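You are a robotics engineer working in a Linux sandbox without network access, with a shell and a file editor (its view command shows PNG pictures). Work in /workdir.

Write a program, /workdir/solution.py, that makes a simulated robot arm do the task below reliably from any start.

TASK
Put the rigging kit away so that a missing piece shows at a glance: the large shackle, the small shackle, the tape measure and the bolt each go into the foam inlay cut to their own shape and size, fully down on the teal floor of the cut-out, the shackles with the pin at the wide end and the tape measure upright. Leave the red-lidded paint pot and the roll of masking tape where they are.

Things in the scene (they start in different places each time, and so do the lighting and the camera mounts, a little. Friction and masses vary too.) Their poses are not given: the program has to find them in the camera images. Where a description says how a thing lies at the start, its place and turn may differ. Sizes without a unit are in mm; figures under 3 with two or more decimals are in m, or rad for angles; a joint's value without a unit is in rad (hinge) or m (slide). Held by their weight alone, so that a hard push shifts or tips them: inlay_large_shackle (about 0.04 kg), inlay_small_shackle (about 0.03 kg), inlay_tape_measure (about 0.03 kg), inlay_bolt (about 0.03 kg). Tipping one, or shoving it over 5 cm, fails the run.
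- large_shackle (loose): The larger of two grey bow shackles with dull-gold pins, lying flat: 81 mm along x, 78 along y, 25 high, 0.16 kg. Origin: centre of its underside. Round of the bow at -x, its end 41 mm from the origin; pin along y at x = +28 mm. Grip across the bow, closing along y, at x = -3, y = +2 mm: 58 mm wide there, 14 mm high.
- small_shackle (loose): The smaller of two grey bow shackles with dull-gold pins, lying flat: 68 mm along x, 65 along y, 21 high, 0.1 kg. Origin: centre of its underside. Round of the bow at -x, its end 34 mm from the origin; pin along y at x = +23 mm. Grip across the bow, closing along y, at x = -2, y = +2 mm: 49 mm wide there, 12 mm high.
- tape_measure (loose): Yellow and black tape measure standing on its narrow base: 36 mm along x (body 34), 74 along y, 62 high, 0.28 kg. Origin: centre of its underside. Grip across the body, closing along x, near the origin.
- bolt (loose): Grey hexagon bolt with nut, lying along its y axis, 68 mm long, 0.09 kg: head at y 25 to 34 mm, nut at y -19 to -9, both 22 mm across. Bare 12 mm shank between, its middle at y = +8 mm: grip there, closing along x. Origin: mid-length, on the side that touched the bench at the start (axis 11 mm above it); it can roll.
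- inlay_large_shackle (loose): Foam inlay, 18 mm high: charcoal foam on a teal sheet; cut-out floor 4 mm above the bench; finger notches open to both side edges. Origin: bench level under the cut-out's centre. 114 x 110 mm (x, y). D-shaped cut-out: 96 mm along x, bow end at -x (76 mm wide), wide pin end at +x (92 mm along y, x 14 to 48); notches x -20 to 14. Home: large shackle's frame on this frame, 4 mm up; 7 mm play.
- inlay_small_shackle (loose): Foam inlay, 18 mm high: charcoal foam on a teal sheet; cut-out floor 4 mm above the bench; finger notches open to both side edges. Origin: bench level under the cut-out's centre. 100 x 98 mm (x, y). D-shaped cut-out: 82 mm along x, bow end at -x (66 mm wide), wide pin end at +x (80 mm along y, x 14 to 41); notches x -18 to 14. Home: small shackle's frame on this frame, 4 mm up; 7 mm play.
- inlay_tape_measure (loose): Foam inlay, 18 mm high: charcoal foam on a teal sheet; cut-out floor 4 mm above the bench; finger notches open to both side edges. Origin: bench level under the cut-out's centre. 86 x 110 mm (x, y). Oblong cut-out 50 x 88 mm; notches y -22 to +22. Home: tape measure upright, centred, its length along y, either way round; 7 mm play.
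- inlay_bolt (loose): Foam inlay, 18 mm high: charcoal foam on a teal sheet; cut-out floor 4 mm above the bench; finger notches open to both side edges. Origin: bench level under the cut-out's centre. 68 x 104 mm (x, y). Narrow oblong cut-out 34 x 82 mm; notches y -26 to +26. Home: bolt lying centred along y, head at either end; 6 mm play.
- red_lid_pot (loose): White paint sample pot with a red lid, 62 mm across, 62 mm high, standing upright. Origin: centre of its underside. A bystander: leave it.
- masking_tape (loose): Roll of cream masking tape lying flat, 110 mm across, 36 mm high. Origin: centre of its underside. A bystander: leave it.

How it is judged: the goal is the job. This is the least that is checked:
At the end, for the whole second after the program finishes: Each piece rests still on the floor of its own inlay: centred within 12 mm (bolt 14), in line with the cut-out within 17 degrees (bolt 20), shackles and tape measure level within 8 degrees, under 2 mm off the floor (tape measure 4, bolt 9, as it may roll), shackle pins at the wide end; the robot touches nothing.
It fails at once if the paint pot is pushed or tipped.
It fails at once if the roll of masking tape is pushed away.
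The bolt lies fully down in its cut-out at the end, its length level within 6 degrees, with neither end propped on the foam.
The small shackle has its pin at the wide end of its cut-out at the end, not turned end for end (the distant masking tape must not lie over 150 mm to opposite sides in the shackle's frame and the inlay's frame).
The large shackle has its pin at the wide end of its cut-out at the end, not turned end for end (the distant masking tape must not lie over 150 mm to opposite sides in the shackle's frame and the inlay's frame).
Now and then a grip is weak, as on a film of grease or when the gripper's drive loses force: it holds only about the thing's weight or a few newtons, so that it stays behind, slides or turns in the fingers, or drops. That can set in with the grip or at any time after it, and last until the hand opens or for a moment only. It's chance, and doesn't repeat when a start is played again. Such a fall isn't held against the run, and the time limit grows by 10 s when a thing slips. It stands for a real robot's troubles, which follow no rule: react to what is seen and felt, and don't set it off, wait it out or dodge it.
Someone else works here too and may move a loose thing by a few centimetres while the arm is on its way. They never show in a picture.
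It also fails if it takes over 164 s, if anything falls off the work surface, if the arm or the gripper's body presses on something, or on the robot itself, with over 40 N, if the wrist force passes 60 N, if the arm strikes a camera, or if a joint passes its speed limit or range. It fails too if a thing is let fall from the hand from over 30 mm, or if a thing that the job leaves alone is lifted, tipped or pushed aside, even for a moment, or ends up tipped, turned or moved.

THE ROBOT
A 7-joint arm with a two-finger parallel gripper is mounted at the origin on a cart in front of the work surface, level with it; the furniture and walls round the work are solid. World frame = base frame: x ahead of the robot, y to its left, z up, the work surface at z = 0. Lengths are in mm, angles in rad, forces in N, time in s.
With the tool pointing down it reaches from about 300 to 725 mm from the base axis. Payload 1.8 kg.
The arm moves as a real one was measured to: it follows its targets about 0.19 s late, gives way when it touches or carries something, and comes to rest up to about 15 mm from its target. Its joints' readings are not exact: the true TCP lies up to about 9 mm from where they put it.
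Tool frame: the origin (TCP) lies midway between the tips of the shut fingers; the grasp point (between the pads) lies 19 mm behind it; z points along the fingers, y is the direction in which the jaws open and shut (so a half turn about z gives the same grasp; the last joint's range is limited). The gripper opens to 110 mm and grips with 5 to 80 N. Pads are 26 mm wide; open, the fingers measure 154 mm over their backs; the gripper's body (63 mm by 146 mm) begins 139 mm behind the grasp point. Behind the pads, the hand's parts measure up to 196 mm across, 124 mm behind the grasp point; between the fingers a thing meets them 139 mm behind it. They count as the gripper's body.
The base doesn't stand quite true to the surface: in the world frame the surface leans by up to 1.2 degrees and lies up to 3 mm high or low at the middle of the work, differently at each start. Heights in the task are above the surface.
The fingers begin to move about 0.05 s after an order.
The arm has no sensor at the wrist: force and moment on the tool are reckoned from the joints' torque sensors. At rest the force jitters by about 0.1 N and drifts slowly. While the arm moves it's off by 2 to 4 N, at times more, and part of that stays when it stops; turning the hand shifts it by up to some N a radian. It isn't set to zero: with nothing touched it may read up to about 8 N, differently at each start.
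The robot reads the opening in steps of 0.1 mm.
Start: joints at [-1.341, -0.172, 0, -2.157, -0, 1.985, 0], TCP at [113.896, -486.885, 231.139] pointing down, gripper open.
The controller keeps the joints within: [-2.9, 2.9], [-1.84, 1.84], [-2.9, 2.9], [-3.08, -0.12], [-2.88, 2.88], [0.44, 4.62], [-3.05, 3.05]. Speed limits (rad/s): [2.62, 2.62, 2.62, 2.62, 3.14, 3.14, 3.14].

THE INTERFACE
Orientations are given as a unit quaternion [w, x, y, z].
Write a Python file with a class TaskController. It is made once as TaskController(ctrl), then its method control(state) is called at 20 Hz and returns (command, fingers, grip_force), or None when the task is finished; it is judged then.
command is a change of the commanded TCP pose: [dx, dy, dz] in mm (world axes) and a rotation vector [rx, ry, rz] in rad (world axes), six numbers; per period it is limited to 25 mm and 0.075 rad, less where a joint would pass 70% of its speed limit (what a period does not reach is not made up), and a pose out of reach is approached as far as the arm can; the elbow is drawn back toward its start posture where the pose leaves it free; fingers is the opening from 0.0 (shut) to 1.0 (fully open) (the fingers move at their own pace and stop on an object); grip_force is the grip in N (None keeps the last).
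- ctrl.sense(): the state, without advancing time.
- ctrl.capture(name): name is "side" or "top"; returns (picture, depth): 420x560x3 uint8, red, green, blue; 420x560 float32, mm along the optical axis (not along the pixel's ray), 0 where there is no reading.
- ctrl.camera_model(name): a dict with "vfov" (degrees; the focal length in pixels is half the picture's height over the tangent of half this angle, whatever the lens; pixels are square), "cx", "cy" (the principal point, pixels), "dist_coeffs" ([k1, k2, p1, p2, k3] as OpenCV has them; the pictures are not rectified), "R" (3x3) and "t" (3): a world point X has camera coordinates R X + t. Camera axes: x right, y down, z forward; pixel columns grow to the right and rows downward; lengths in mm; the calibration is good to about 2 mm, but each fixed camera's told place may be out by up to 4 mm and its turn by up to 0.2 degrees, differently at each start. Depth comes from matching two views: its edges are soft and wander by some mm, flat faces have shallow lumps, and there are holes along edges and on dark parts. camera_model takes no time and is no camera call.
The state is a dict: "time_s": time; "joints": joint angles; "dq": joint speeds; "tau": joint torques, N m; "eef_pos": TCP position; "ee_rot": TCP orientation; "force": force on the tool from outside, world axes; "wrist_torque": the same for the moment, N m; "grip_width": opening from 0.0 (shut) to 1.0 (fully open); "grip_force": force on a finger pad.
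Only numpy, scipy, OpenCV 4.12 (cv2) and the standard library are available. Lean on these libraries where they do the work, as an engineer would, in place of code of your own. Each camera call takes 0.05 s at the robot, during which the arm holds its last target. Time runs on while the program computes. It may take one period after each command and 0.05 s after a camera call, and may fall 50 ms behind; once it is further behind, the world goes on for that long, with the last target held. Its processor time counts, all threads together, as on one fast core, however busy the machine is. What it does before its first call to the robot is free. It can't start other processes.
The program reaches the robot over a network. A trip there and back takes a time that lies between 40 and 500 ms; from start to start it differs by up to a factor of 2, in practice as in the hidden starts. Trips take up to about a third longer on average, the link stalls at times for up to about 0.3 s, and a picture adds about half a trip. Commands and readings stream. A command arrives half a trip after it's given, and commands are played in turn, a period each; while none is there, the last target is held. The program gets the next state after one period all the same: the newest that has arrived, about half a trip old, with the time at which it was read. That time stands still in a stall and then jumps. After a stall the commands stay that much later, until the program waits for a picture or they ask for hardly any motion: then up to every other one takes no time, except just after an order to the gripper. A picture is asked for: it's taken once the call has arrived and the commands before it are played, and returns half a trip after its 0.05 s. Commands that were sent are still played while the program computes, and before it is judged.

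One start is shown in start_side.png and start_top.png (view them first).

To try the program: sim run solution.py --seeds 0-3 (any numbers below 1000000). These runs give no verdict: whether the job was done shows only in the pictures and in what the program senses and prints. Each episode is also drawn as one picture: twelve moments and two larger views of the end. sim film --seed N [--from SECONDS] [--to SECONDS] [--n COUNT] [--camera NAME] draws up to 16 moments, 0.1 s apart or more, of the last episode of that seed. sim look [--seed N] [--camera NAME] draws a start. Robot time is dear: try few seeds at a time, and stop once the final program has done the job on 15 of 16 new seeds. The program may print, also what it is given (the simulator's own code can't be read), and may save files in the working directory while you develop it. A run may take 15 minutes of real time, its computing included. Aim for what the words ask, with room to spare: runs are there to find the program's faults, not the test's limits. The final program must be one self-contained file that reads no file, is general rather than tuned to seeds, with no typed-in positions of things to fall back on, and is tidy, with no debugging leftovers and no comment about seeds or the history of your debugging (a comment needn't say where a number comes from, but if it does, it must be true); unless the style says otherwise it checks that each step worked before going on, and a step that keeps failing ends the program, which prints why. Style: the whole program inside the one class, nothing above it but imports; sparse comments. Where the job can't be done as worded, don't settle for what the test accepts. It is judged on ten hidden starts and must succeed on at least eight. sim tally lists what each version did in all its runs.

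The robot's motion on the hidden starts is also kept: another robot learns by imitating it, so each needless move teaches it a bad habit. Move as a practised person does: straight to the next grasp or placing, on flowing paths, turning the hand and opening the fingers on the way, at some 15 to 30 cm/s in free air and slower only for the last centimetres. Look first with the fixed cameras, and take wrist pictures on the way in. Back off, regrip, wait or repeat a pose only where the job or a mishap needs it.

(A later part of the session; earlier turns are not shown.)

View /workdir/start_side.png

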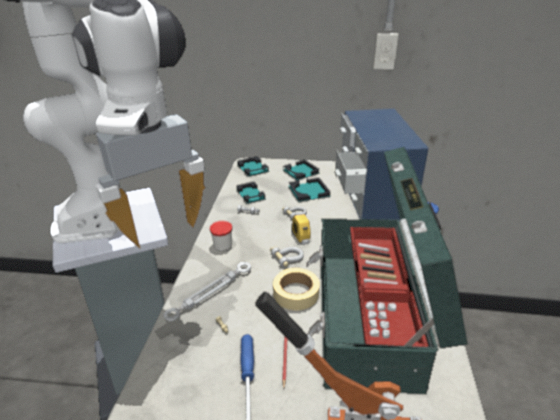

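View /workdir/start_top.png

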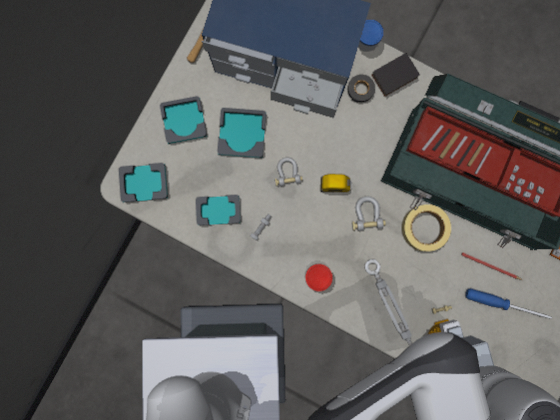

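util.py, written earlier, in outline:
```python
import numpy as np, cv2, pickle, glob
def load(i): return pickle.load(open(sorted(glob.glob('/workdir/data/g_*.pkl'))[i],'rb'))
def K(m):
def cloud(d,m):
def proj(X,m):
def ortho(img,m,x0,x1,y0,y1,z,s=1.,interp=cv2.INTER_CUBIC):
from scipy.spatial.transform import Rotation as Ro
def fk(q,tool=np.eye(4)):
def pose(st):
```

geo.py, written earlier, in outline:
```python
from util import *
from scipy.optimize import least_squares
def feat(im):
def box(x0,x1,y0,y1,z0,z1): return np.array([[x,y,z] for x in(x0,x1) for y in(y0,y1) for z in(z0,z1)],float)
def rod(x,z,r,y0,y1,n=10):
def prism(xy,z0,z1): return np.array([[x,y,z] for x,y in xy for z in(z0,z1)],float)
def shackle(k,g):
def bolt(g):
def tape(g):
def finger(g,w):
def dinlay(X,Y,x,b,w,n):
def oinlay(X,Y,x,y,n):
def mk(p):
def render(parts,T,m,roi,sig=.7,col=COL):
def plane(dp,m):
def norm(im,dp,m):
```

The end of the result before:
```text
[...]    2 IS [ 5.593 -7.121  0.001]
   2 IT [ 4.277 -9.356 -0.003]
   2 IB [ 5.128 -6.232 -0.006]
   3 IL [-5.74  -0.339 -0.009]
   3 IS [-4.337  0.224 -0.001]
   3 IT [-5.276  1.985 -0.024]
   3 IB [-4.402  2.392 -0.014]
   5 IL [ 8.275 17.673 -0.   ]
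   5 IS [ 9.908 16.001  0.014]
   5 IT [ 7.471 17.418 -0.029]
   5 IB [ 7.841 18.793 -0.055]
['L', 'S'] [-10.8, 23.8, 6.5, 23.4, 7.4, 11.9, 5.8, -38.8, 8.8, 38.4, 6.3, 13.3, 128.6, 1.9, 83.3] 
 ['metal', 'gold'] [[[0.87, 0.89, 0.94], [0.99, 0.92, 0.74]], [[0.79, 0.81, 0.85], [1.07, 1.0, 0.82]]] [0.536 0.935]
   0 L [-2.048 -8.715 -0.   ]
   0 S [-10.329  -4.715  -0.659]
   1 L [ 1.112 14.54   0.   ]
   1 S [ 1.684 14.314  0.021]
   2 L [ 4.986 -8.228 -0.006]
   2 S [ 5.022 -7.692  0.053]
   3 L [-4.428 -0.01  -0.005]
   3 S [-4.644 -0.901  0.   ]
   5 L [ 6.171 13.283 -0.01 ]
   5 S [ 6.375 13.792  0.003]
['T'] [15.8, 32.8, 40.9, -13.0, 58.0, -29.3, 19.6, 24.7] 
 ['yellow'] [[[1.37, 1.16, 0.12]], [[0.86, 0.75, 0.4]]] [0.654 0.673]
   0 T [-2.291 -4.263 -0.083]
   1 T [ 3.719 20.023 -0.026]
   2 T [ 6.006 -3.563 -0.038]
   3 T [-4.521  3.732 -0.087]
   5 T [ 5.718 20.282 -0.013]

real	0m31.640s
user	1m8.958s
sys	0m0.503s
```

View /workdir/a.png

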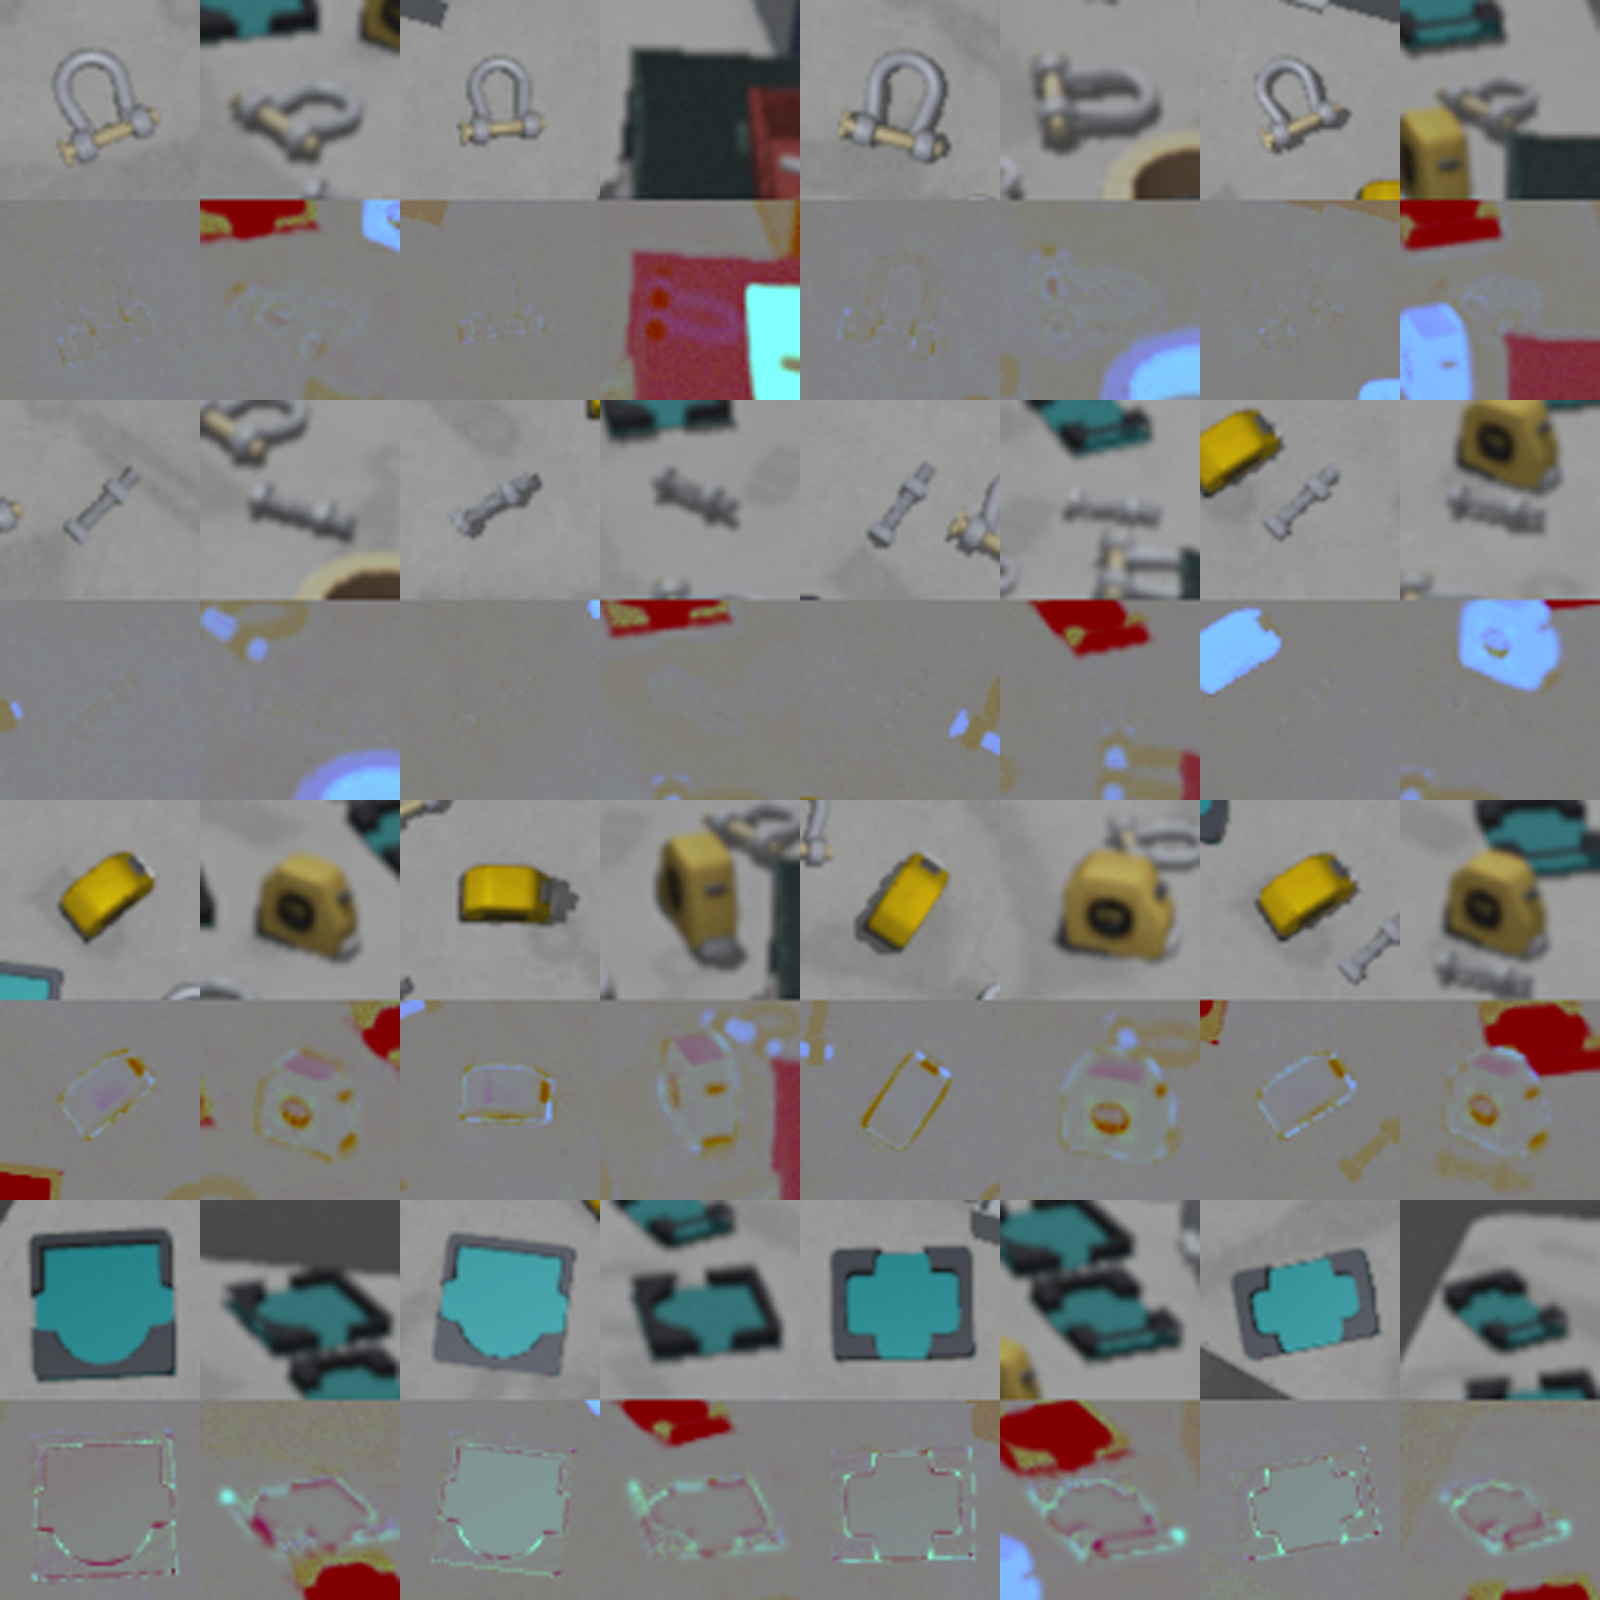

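```bash
cd /workdir; python3 - <<'E'
from util import *
T=[]
for i in (0,2,3,6):
    d=load(i); im=np.mean([x[0] for x in d['side']],0)[...,::-1]; L=np.log(im+5); v,u=np.nonzero((L[...,1]-L[...,2]>.6)[:230,:335]); c=np.median(u),np.median(v); z=7.5
    T.append(cv2.warpAffine((255*(im/255)**.7).astype(np.uint8),np.array([[z,0,420-z*c[0]],[0,z,240-z*c[1]]]),(840,480),flags=cv2.INTER_LANCZOS4))
cv2.imwrite('a.png',np.vstack([np.hstack(T[:2]),np.hstack(T[2:])]))
E
cat > g3.py <<'E'
from geo import *
from scipy.ndimage import map_coordinates
tool=np.eye(4); tool[2,3]=348.3
def capfit(im,m,T,h=400,r=37):
    g=im.mean(2); a=np.arange(48)*np.pi/24; D=np.c_[np.cos(a),np.sin(a),0*a]@T[:3,:3].T; c=T[:3,3]-T[:3,2]*h
    for span in (16,5):
        rr=r+np.arange(-span,span+.1,.5); uv=proj(c+rr[:,None,None]*D,m); p=map_coordinates(g,[uv[...,1],uv[...,0]],order=1,mode='nearest')
        k=np.argmax(p[4:]-p[:-4],0)+2; lo=p[np.clip(k-4,0,None),range(48)]; hi=p[np.clip(k+4,None,len(rr)-1),range(48)]
        e=np.array([np.interp((lo[i]+hi[i])/2,p[max(k[i]-4,0):k[i]+5,i],rr[max(k[i]-4,0):k[i]+5]) for i in range(48)])
        A=np.c_[np.cos(a),np.sin(a),1+0*a]; s=least_squares(lambda x:A@x-e,[0,0,r],loss='cauchy',f_scale=.5); c=c+T[:3,:2]@s.x[:2]; r=s.x[2]
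    return c,r,np.median(abs(s.fun))
if __name__=='__main__':
 for fn in sorted(glob.glob('data/e_*')):
  d=pickle.load(open(fn,'rb')); m=d['top_m']; print('plane',np.mean([plane(s['top'][1],m) for s in d['shots'][:4]],0))
  for s in d['shots'][1:]:
    T=pose(s['st']); c,r,e=capfit(s['top'][0],m,T); uv=np.int32(np.round(proj(c,m))); X=cloud(s['top'][1],m)[uv[1]-12:uv[1]+13,uv[0]-12:uv[0]+13].reshape(-1,3)
    print(T[:3,3],c-(T[:3,3]-T[:3,2]*400),'r %.2f e %.2f'%(r,e),'h',np.median((T[:3,3]-X)@T[:3,2]).round(1))
E
python3 g3.py
```

View /workdir/a.png

```text
plane [-0.017  0.004 -0.761]
[ 298.149 -378.427  163.154] [-5.131 -3.533  0.067] r 34.07 e 0.60 h 419.3
[ 447.574 -243.677  101.092] [-1.957 -1.796 -0.014] r 34.17 e 0.30 h 419.9
[ 584.128 -249.212   98.339] [-0.208 -1.95  -0.001] r 33.38 e 0.62 h 419.2
[ 585.883 -149.218   97.155] [ 1.515 -0.524 -0.014] r 33.46 e 0.51 h 419.9
[451.925 -53.228  78.919] [-0.301  2.253 -0.007] r 34.26 e 0.35 h 421.0
[446.083 128.331  41.254] [ 1.1    4.938 -0.007] r 33.71 e 0.74 h 421.8
[642.833 131.654  39.334] [3.625 3.693 0.09 ] r 32.85 e 0.95 h 420.3
[650.715 -14.535  35.971] [ 2.431  2.628 -0.022] r 33.41 e 0.81 h 420.1
[649.096 -10.046  35.572] [2.767 1.1   0.016] r 33.08 e 0.73 h 420.7
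[642.585 128.079  40.033] [3.394 4.982 0.039] r 32.83 e 0.99 h 420.4
[453.267 126.89   38.063] [ 1.467  5.935 -0.11 ] r 33.97 e 0.73 h 420.7
[460.17  -19.539  76.416] [-0.073  3.196 -0.018] r 34.64 e 0.32 h 421.9
[460.101 -22.669  76.586] [-0.505  2.982 -0.035] r 34.37 e 0.42 h 421.2
plane [ 0.01   0.017 -4.26 ]
[ 298.135 -378.371  163.143] [ 0.209 -6.404 -0.028] r 34.01 e 0.47 h 419.7
[ 447.127 -243.462  101.306] [ 4.481 -4.838 -0.082] r 34.44 e 0.41 h 418.9
[ 583.931 -249.273   98.49 ] [ 6.659 -5.194  0.135] r 33.85 e 0.72 h 419.5
[ 585.765 -149.26    97.146] [ 7.798 -3.337 -0.076] r 33.53 e 0.90 h 418.4
[451.863 -53.219  78.887] [ 5.948  0.209 -0.122] r 34.19 e 0.49 h 420.5
[446.041 128.341  41.253] [ 7.332  4.021 -0.077] r 33.95 e 0.79 h 418.6
[642.739 131.558  39.43 ] [10.132  2.416  0.186] r 33.35 e 1.05 h 418.1
[650.638 -14.562  35.963] [9.888 0.933 0.068] r 33.59 e 0.77 h 418.2
[649.016 -10.208  35.568] [ 9.811 -0.583  0.078] r 33.24 e 0.80 h 416.5
[642.555 128.041  40.048] [12.009  4.518  0.211] r 34.64 e 0.84 h 418.8
[453.799 127.121  36.879] [ 7.961  3.941 -0.186] r 33.64 e 0.78 h 418.2
[460.107 -19.474  76.395] [5.896 0.904 0.05 ] r 34.36 e 0.34 h 420.4
[460.042 -22.678  76.564] [5.632 0.766 0.045] r 34.20 e 0.52 h 420.9
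```

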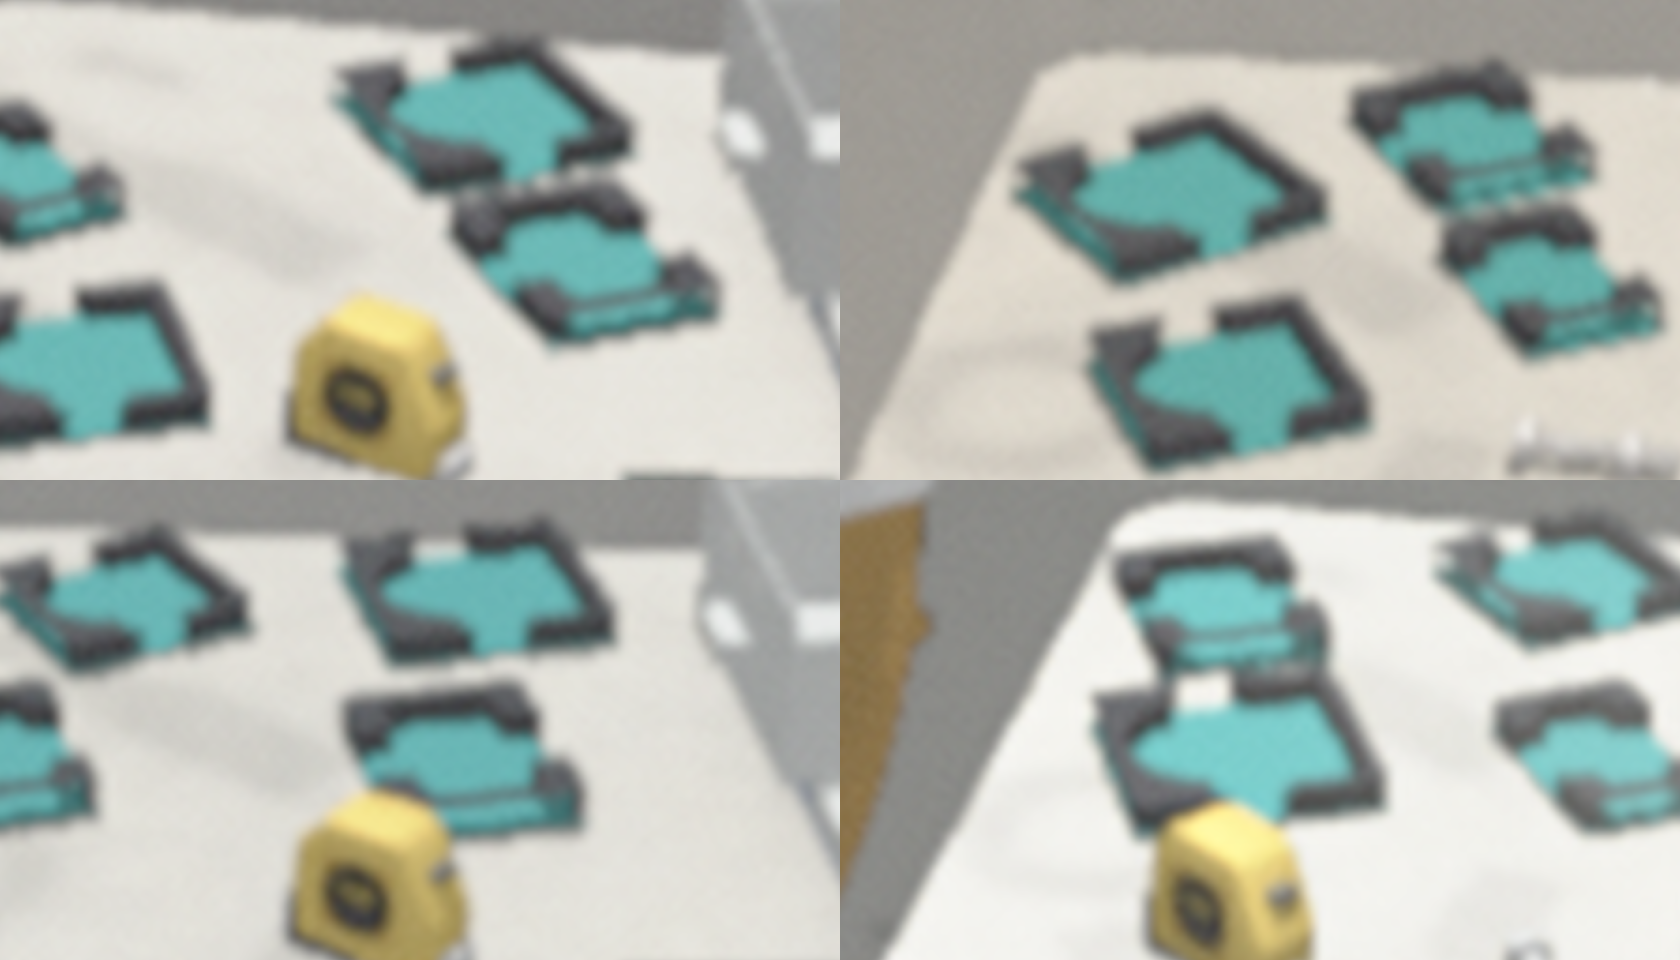

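```bash
cd /workdir; cat > g4.py <<'E'
from g3 import *
E=[pickle.load(open(fn,'rb')) for fn in sorted(glob.glob('data/e_*'))]
items=[]
for k,d in enumerate(E):
    m=d['side_m']
    for s in d['shots']:
        T=pose(s['st']); w=s['st']['grip_width']*110; uv=proj(np.vstack([p for p,_ in finger(G0['finger'],w)])@T[:3,:3].T+T[:3,3],m); a=np.int32(uv.min(0))-7; b=np.int32(uv.max(0))+8
        roi=(*a,*(b-a)); im=norm(s['side'][0],s['side'][1],m); items.append([k,T,w,m,roi,im[a[1]:b[1],a[0]:b[0]],np.zeros(2),s])
def ft(im):
    L=np.log(im+.04); return np.clip((L[...,0]-L[...,2]-.1)/.5,0,1)
def fing(g,w):
    a,b,c,d,e,f,h,i,o,zt=g
    return [(np.array([[x*hw,s*(w/2+o+y*th),-z] for hw,th,z in((a,b,zt),(c,d,e),(f,h,i)) for x in(-1,1) for y in(0,1)]),'finger') for s in(-1,1)]+[(box(-g[5],g[5],s*(w/2+7),s*(w/2+h+2),-i-20,-i+8),'metal') for s in (-1,1)]
def f(x,it,p):
    k,T,w,m,roi,o=it[:6]; T=T.copy(); T[:3,3]+=p@m['R'][:2]
    parts=fing(x[:10],w)
    return (ft(render(parts[:2],T,m,roi,x[10],{**COL,'finger':np.array((.65,.48,.25))*np.exp(x[11])}))-ft(o)).ravel()
x0=np.r_[G0['finger'],0,.8,0]; x=x0.copy(); h=np.r_[[.7]*10,.05,.05]; pri=np.r_[2,2,2,3,10,2,3,10,.5,.3,.1,.3]
for it in items: it[6]=lsq(lambda p:f(x,it,p),[0,0],[1.5,1.5],f_scale=.3).x
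for rep in range(8):
    H=np.diag(1/pri**2); b=(x0-x)/pri**2; keep=[]
    for it in items:
        p=it[6]; r=f(x,it,p); w=1/(1+(r/.3)**2)/.3**2
        Jx=np.array([f(x+d,it,p)-f(x-d,it,p) for d in np.diag(h)]).T/(2*h); hp=np.array([.7,.7]); Jp=np.array([f(x,it,p+d)-f(x,it,p-d) for d in np.diag(hp)]).T/(2*hp)
        A=np.linalg.inv(Jp.T@(Jp*w[:,None])); B=Jp.T@(Jx*w[:,None]); g=-Jp.T@(w*r)
        H+=Jx.T@(Jx*w[:,None])-B.T@A@B; b+=-Jx.T@(w*r)-B.T@A@g; keep.append((A,B,g))
    dx=np.linalg.solve(H,b); x+=dx
    for it,(A,B,g) in zip(items,keep): it[6]=it[6]+A@(g-B@dx)
print(x)
for it in items: print(it[0],it[1][:3,3].round(0),it[6])
ims=[cv2.resize(np.vstack([it[5][...,::-1]*200,np.dstack([f(x,it,it[6]).reshape(*it[5].shape[:2])]*3)*120+128]).clip(0,255).astype(np.uint8),(230,500),interpolation=cv2.INTER_CUBIC) for it in items[:14]]
cv2.imwrite('a.png',np.vstack([np.hstack(ims[:7]),np.hstack(ims[7:])]))
pickle.dump([(it[0],it[6]) for it in items],open('data/fing.pkl','wb'))
ims=[]
for s in E[0]['shots'][1:13]:
    m=E[0]['top_m']; T=pose(s['st']); c,r,e=capfit(s['top'][0],m,T,415,34); q=s['st']['joints'].copy(); q[6]=0; R=fk(q,tool)[0][:3,:3]
    u,v=np.meshgrid(np.arange(-55,55,.4),np.arange(-55,55,.4)); uv=proj(c+u[...,None]*R[:,0]+v[...,None]*R[:,1],m); o=cv2.remap(s['top'][0],uv[...,0],uv[...,1],cv2.INTER_CUBIC); cv2.circle(o,(137,137),int(r/.4),(0,0,255),1); ims.append(o)
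cv2.imwrite('b.png',np.vstack([np.hstack(ims[:6]),np.hstack(ims[6:])]))
E
python3 g4.py
```

View /workdir/a.png

View /workdir/b.png

```text
[ 12.011  -0.205  11.295  32.439  73.151  11.961  31.692 106.747   1.677  -0.181   0.977   0.301]
0 [ 114. -487.  232.] [5.98  1.076]
0 [ 298. -378.  163.] [ 1.861 -0.218]
0 [ 448. -244.  101.] [-0.5    1.377]
0 [ 584. -249.   98.] [-1.201  1.435]
0 [ 586. -149.   97.] [-1.536  3.665]
0 [452. -53.  79.] [-0.716  1.102]
0 [446. 128.  41.] [-0.815  3.805]
0 [643. 132.  39.] [-0.699  4.306]
0 [651. -15.  36.] [-1.446  3.205]
0 [649. -10.  36.] [-1.304  6.07 ]
0 [643. 128.  40.] [-0.565  6.539]
0 [453. 127.  38.] [-0.327  5.42 ]
0 [460. -20.  76.] [-1.076  4.353]
0 [460. -23.  77.] [-0.789  1.042]
1 [ 114. -487.  232.] [ 2.832 -1.882]
1 [ 298. -378.  163.] [-1.858 -5.074]
1 [ 447. -243.  101.] [-5.285 -4.915]
1 [ 584. -249.   98.] [-6.1   -4.482]
1 [ 586. -149.   97.] [-6.999 -2.713]
1 [452. -53.  79.] [-6.149 -4.777]
1 [446. 128.  41.] [-6.311 -4.519]
1 [643. 132.  39.] [-7.078 -3.868]
1 [651. -15.  36.] [-6.979 -4.015]
1 [649. -10.  36.] [-6.667 -2.936]
1 [643. 128.  40.] [-6.578 -1.573]
1 [454. 127.  37.] [-6.242 -1.656]
1 [460. -19.  76.] [-6.218 -1.749]
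1 [460. -23.  77.] [-6.086 -3.74 ]
```

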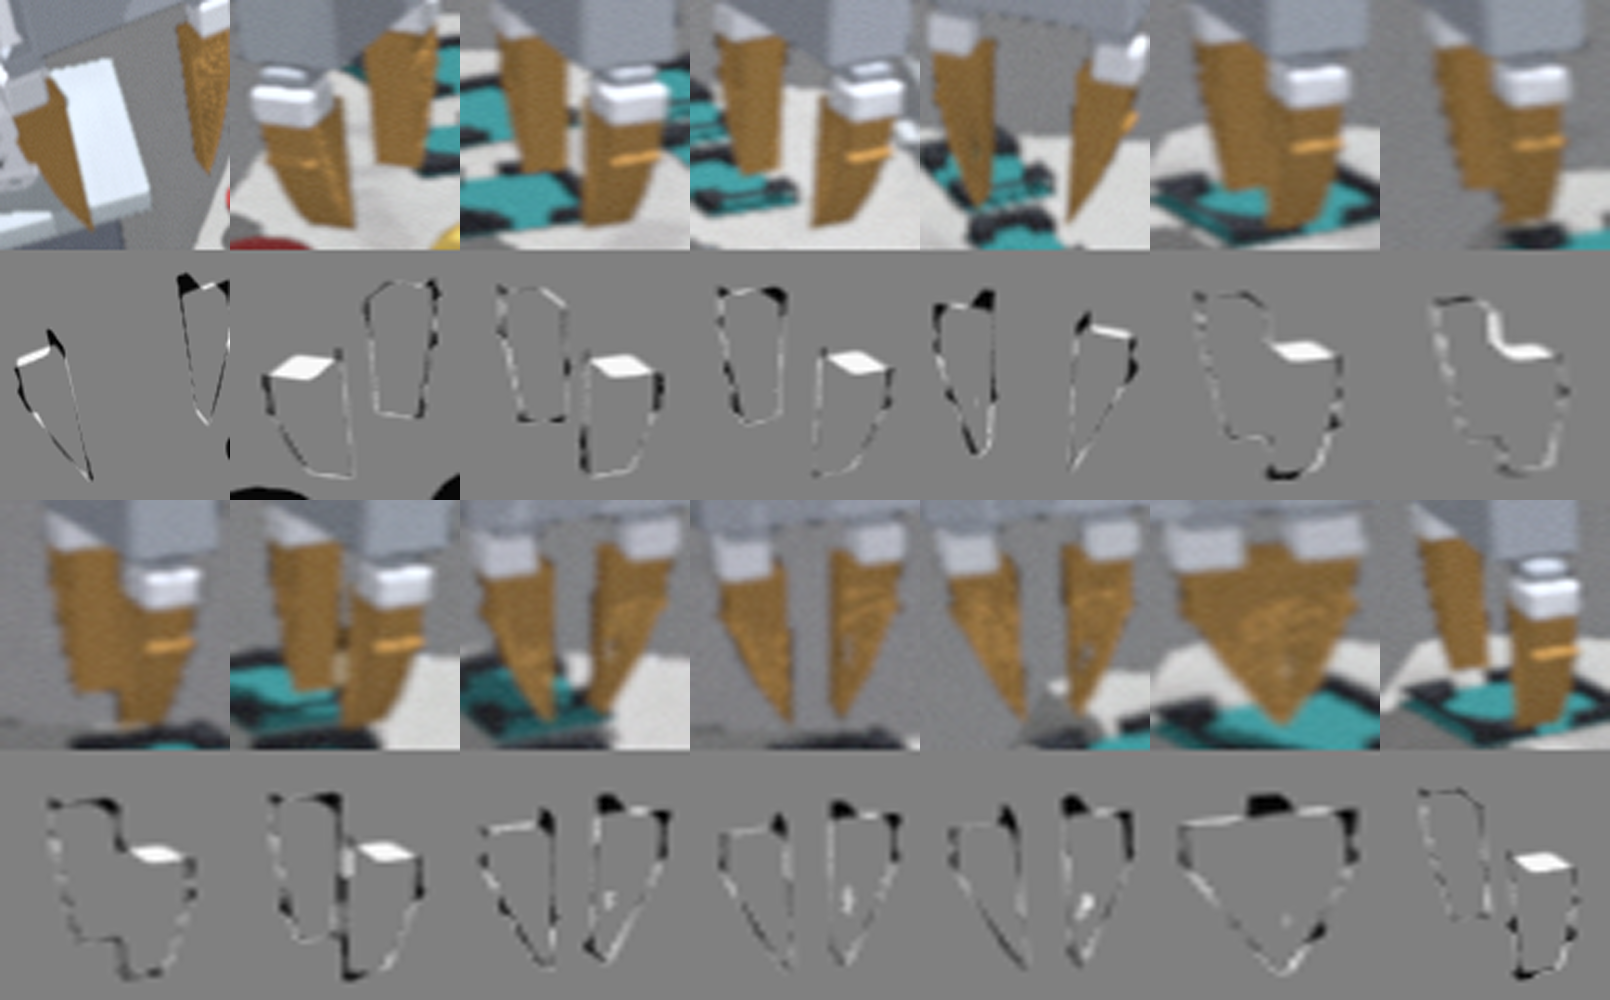

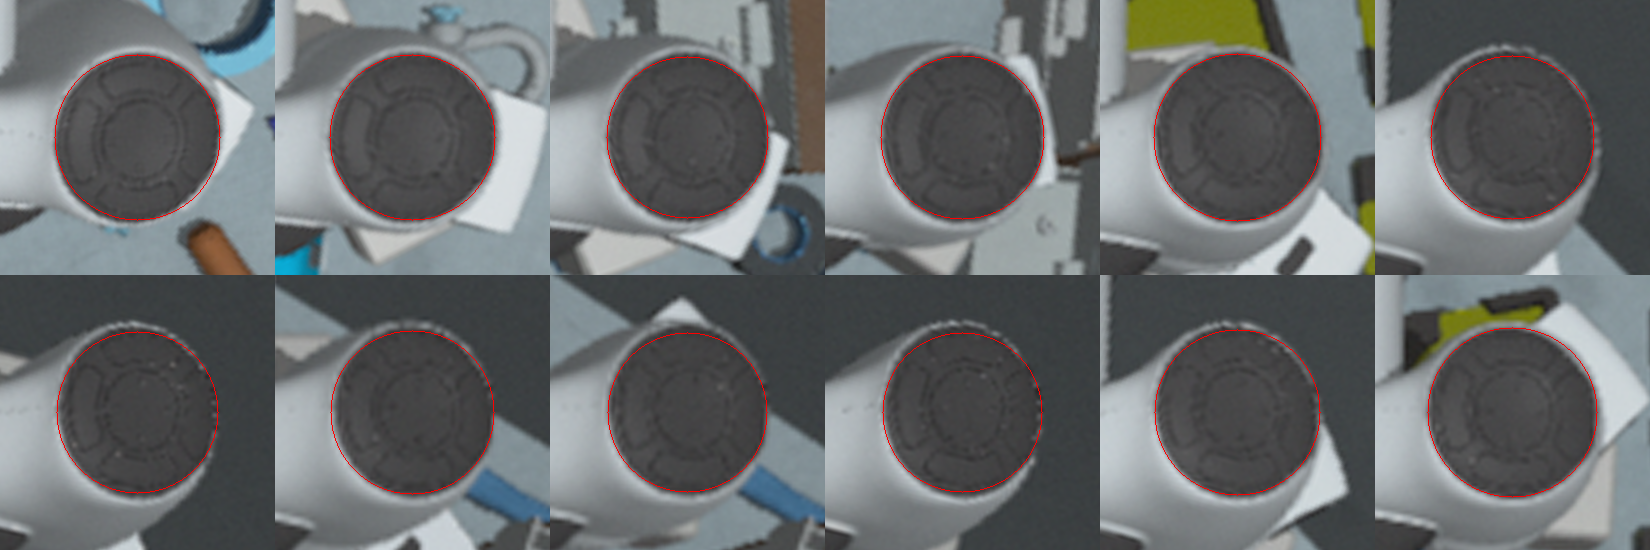

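```bash
cd /workdir; python3 - <<'E'
s=open('g4.py').read()
s=s.replace("    return (ft(render(parts[:2]","    return it[8]*(ft(render(parts[:2]")
s=s.replace("x0=np.r_[G0['finger'],0,.8,0]","""for it in items:
    k,T,w,m,roi,o=it[:6]; it.append((render([(box(-20,20,s*(w/2-5),s*(w/2+42),-170,-92),'foam') for s in(-1,1)],T,m,roi)[...,0]>.99).ravel())
x0=np.r_[12,2,12,32,73,12,32,110,1,0,.9,.2]""").replace("pri=np.r_[2,2,2,3,10,2,3,10,.5,.3,.1,.3]","pri=np.r_[2,3,2,3,10,2,3,.1,1,.1,.1,.3]")
s=s[:s.index("ims=[]\nfor s in E[0]")]
open('g4.py','w').write(s)
E
python3 g4.py; cat > g5.py <<'E'
from g3 import *
E=[pickle.load(open(fn,'rb')) for fn in sorted(glob.glob('data/e_*'))]; FG=pickle.load(open('data/fing.pkl','rb'))
obs=[]; n=0
for k,d in enumerate(E):
  m=d['top_m']
  for i,s in enumerate(d['shots']):
    T=pose(s['st']); q=s['st']['joints']; fp=T[:3,3]+FG[n][1]@d['side_m']['R'][:2]; n+=1
    q6=q.copy(); q6[6]=0; T6=fk(q6,tool)[0]; e=None; X=None
    if i:
      c,r,_=capfit(s['top'][0],m,T6,415,34); g=s['top'][0].mean(2); a=np.arange(48)*np.pi/24; D=np.c_[np.cos(a),np.sin(a),0*a]@T6[:3,:3].T
      rr=r+np.arange(-5,5.1,.25); uv=proj(c+rr[:,None,None]*D,m); p=map_coordinates(g,[uv[...,1],uv[...,0]],order=1); kk=np.argmax(p[8:]-p[:-8],0)+4; ee=[]
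      for j in range(48):
        lo=max(kk[j]-8,0); seg=p[lo:kk[j]+9,j]
        if seg.max()-seg[0]>50: ee.append(c+D[j]*np.interp((seg[0]+seg.max())/2,np.maximum.accumulate(seg),rr[lo:kk[j]+9]))
      e=np.array(ee); X=cloud(s['top'][1],m)[s['top'][1]>0]; Xl=(X-c)@T6[:3,:3]; X=X[(np.hypot(Xl[:,0],Xl[:,1])<22)&(abs(Xl[:,2])<25)]; Xl=(X-c)@T6[:3,:3]
      print(len(e),np.linalg.lstsq(np.c_[Xl[:,:2],np.ones(len(Xl))],Xl[:,2])[0])
    obs.append((k,q6,fp,e,X))
def corr(P,v,C): return C+Ro.from_rotvec(v[3:]/1000).apply(P-C)+v[:3]
def res(x,show=False):
    x0,h,a,b,tilt,hd=x[:6]; R=[]
    for k,q,fp,e,X in obs:
        y=x[6+19*k:25+19*k]; T=fk(q+y[:7]/1000,tool)[0]; mt,ms=E[k]['top_m'],E[k]['side_m']; Ct,Cs=-mt['R'].T@mt['t'],-ms['R'].T@ms['t']
        P=corr(T[:3,3],y[13:19],Cs); rf=(proj(P.astype(float),ms)*0+((lambda c:c[:2]/c[2])(ms['R']@P+ms['t'])-(lambda c:c[:2]/c[2])(ms['R']@fp+ms['t'])))*np.linalg.norm(P-Cs); R.append(rf/.7)
        if e is None: continue
        Rc=Ro.from_rotvec(y[10:13]/1000).as_matrix()@T[:3,:3]@Ro.from_euler('y',tilt/100).as_matrix(); c=corr(T[:3,3]+T[:3,:3]@[x0,0,-h],y[7:13],Ct)
        dl=(e-Ct)@Rc; ol=(Ct-c)@Rc; p=ol-dl*ol[2]/dl[:,2:]; re=(np.hypot(p[:,0]/a,p[:,1]/b)-1)*34; R.append(re/1.5); rz=np.mean((X-c)@Rc[:,2])+hd; R.append([rz/1.5])
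        if show: an=np.arctan2(p[:,1],p[:,0]); print(k,rf,np.linalg.lstsq(np.c_[np.cos(an),np.sin(an)],re)[0],re.std().round(2),rz.round(2))
    R.append(x[6:]/np.tile([3]*7+([2.5]*3+[2]*3)*2,2)); R.append([(tilt-0)/10]); return np.concatenate(R)
r=least_squares(res,np.r_[0,415,35,33,0,4,np.zeros(38)],loss='soft_l1'); res(r.x,1); print(r.x[:6],np.sqrt(np.diag(np.linalg.inv(r.jac.T@r.jac)))[:6]); print(r.x[6:].reshape(2,-1))
E
python3 g5.py
```

```text
[ 12.599   2.373  11.251  34.077  72.047  12.16   41.171 109.991   0.945   0.005   0.879  -0.186]
0 [ 114. -487.  232.] [5.881 0.317]
0 [ 298. -378.  163.] [ 1.944 -0.736]
0 [ 448. -244.  101.] [-0.83   0.714]
0 [ 584. -249.   98.] [-1.482  1.242]
0 [ 586. -149.   97.] [-1.563  2.498]
0 [452. -53.  79.] [-0.897  1.773]
0 [446. 128.  41.] [-0.859  4.216]
0 [643. 132.  39.] [-1.262  6.017]
0 [651. -15.  36.] [-2.123  3.957]
0 [649. -10.  36.] [-1.729  5.231]
0 [643. 128.  40.] [-0.675  5.787]
0 [453. 127.  38.] [-0.496  5.424]
0 [460. -20.  76.] [-0.992  2.842]
0 [460. -23.  77.] [-1.02   2.194]
1 [ 114. -487.  232.] [ 2.727 -3.306]
1 [ 298. -378.  163.] [-1.822 -5.16 ]
1 [ 447. -243.  101.] [-5.392 -5.208]
1 [ 584. -249.   98.] [-6.408 -4.621]
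1 [ 586. -149.   97.] [-7.184 -3.135]
1 [452. -53.  79.] [-6.617 -4.028]
1 [446. 128.  41.] [-6.655 -3.956]
1 [643. 132.  39.] [-7.442 -2.348]
1 [651. -15.  36.] [-7.485 -2.958]
1 [649. -10.  36.] [-6.852 -3.64 ]
1 [643. 128.  40.] [-6.996 -2.28 ]
1 [454. 127.  37.] [-6.414 -2.128]
1 [460. -19.  76.] [-6.292 -3.536]
1 [460. -23.  77.] [-6.328 -3.048]
48 [ 0.189  0.038 -4.16 ]
48 [ 0.253 -0.036 -4.506]
44 [ 0.206  0.019 -3.96 ]
48 [ 0.241  0.011 -4.554]
48 [ 0.23   0.063 -5.681]
33 [ 0.186  0.061 -6.58 ]
35 [ 0.17   0.014 -4.946]
37 [ 0.201  0.017 -4.686]
37 [ 0.224  0.062 -5.199]
31 [ 0.171  0.024 -5.167]
36 [ 0.264  0.047 -5.455]
48 [ 0.24   0.029 -6.732]
48 [ 0.234  0.059 -6.124]
47 [ 0.22   0.    -4.355]
46 [ 0.231  0.101 -3.917]
43 [ 0.108  0.031 -4.164]
39 [ 0.163 -0.012 -3.148]
45 [ 0.223  0.022 -5.176]
33 [ 0.183  0.018 -3.166]
32 [ 0.188 -0.045 -2.912]
35 [ 0.208  0.037 -2.546]
33 [ 0.202  0.001 -1.588]
31 [ 0.217  0.003 -3.316]
36 [ 0.133  0.047 -3.459]
48 [ 0.176 -0.026 -5.157]
47 [ 0.194  0.044 -5.81 ]
0 [0.057 0.613] [-0.139 -0.371] 0.46 -0.15
0 [0.344 0.561] [ 0.136 -0.04 ] 0.53 -0.41
0 [0.041 0.928] [-0.246  0.119] 0.37 -0.47
0 [0.029 0.16 ] [-0.154  0.107] 0.35 -0.85
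0 [-0.092  0.894] [-0.014  0.061] 0.34 -0.74
0 [ 0.172 -0.081] [0.122 0.043] 0.34 -1.2
0 [-0.034 -1.073] [-0.228  0.132] 0.38 -0.78
0 [0.522 0.15 ] [-0.255 -0.291] 0.4 -0.69
0 [-0.094 -1.212] [-0.117  0.339] 0.46 -1.3
0 [-0.738 -0.8  ] [-0.229 -0.358] 0.48 -0.97
0 [-0.22  -1.167] [0.267 0.063] 0.6 -0.29
0 [0.038 0.344] [0.354 0.038] 0.6 -1.69
0 [0.046 0.944] [0.092 0.131] 0.39 -1.05
1 [-0.197  0.217] [-0.253 -0.052] 0.37 0.23
1 [0.28  0.705] [0.294 0.163] 0.74 0.86
1 [0.089 0.802] [0.46  0.729] 0.99 0.2
1 [ 0.506 -0.598] [0.168 0.198] 0.42 1.53
1 [0.35  0.215] [-0.208 -0.042] 0.52 0.2
1 [0.08  0.949] [-0.088 -0.132] 0.3 2.05
1 [ 0.083 -0.297] [ 0.148 -0.112] 0.29 1.59
1 [ 0.215 -0.041] [ 0.143 -0.406] 0.4 1.86
1 [-0.561  0.595] [0.338 0.338] 0.5 2.81
1 [-0.396 -0.294] [ 0.178 -0.444] 0.43 0.7
1 [-0.121 -0.737] [-0.04  -0.104] 0.43 2.01
1 [0.009 0.184] [ 0.126 -0.053] 0.52 0.12
1 [ 0.011 -0.372] [-0.13   0.094] 0.46 -0.5
[ -1.243 421.647  35.027  33.728 -20.175   1.947] [1.084 2.176 0.295 0.093 1.768 1.04 ]
[[-1.148  4.25  -1.341 -3.405 17.236 -0.721  0.039 -0.177  0.557 -0.437  2.618  1.498 -1.659  2.241  3.682  1.042 -2.502 -0.175 -0.727]
 [-0.058  5.915 -0.627  0.474 15.254 -8.75  -0.045 -0.383 -1.11  -0.513  0.67  -2.879 -3.101  0.741  2.487  0.843  2.434 -2.183  1.675]]
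```

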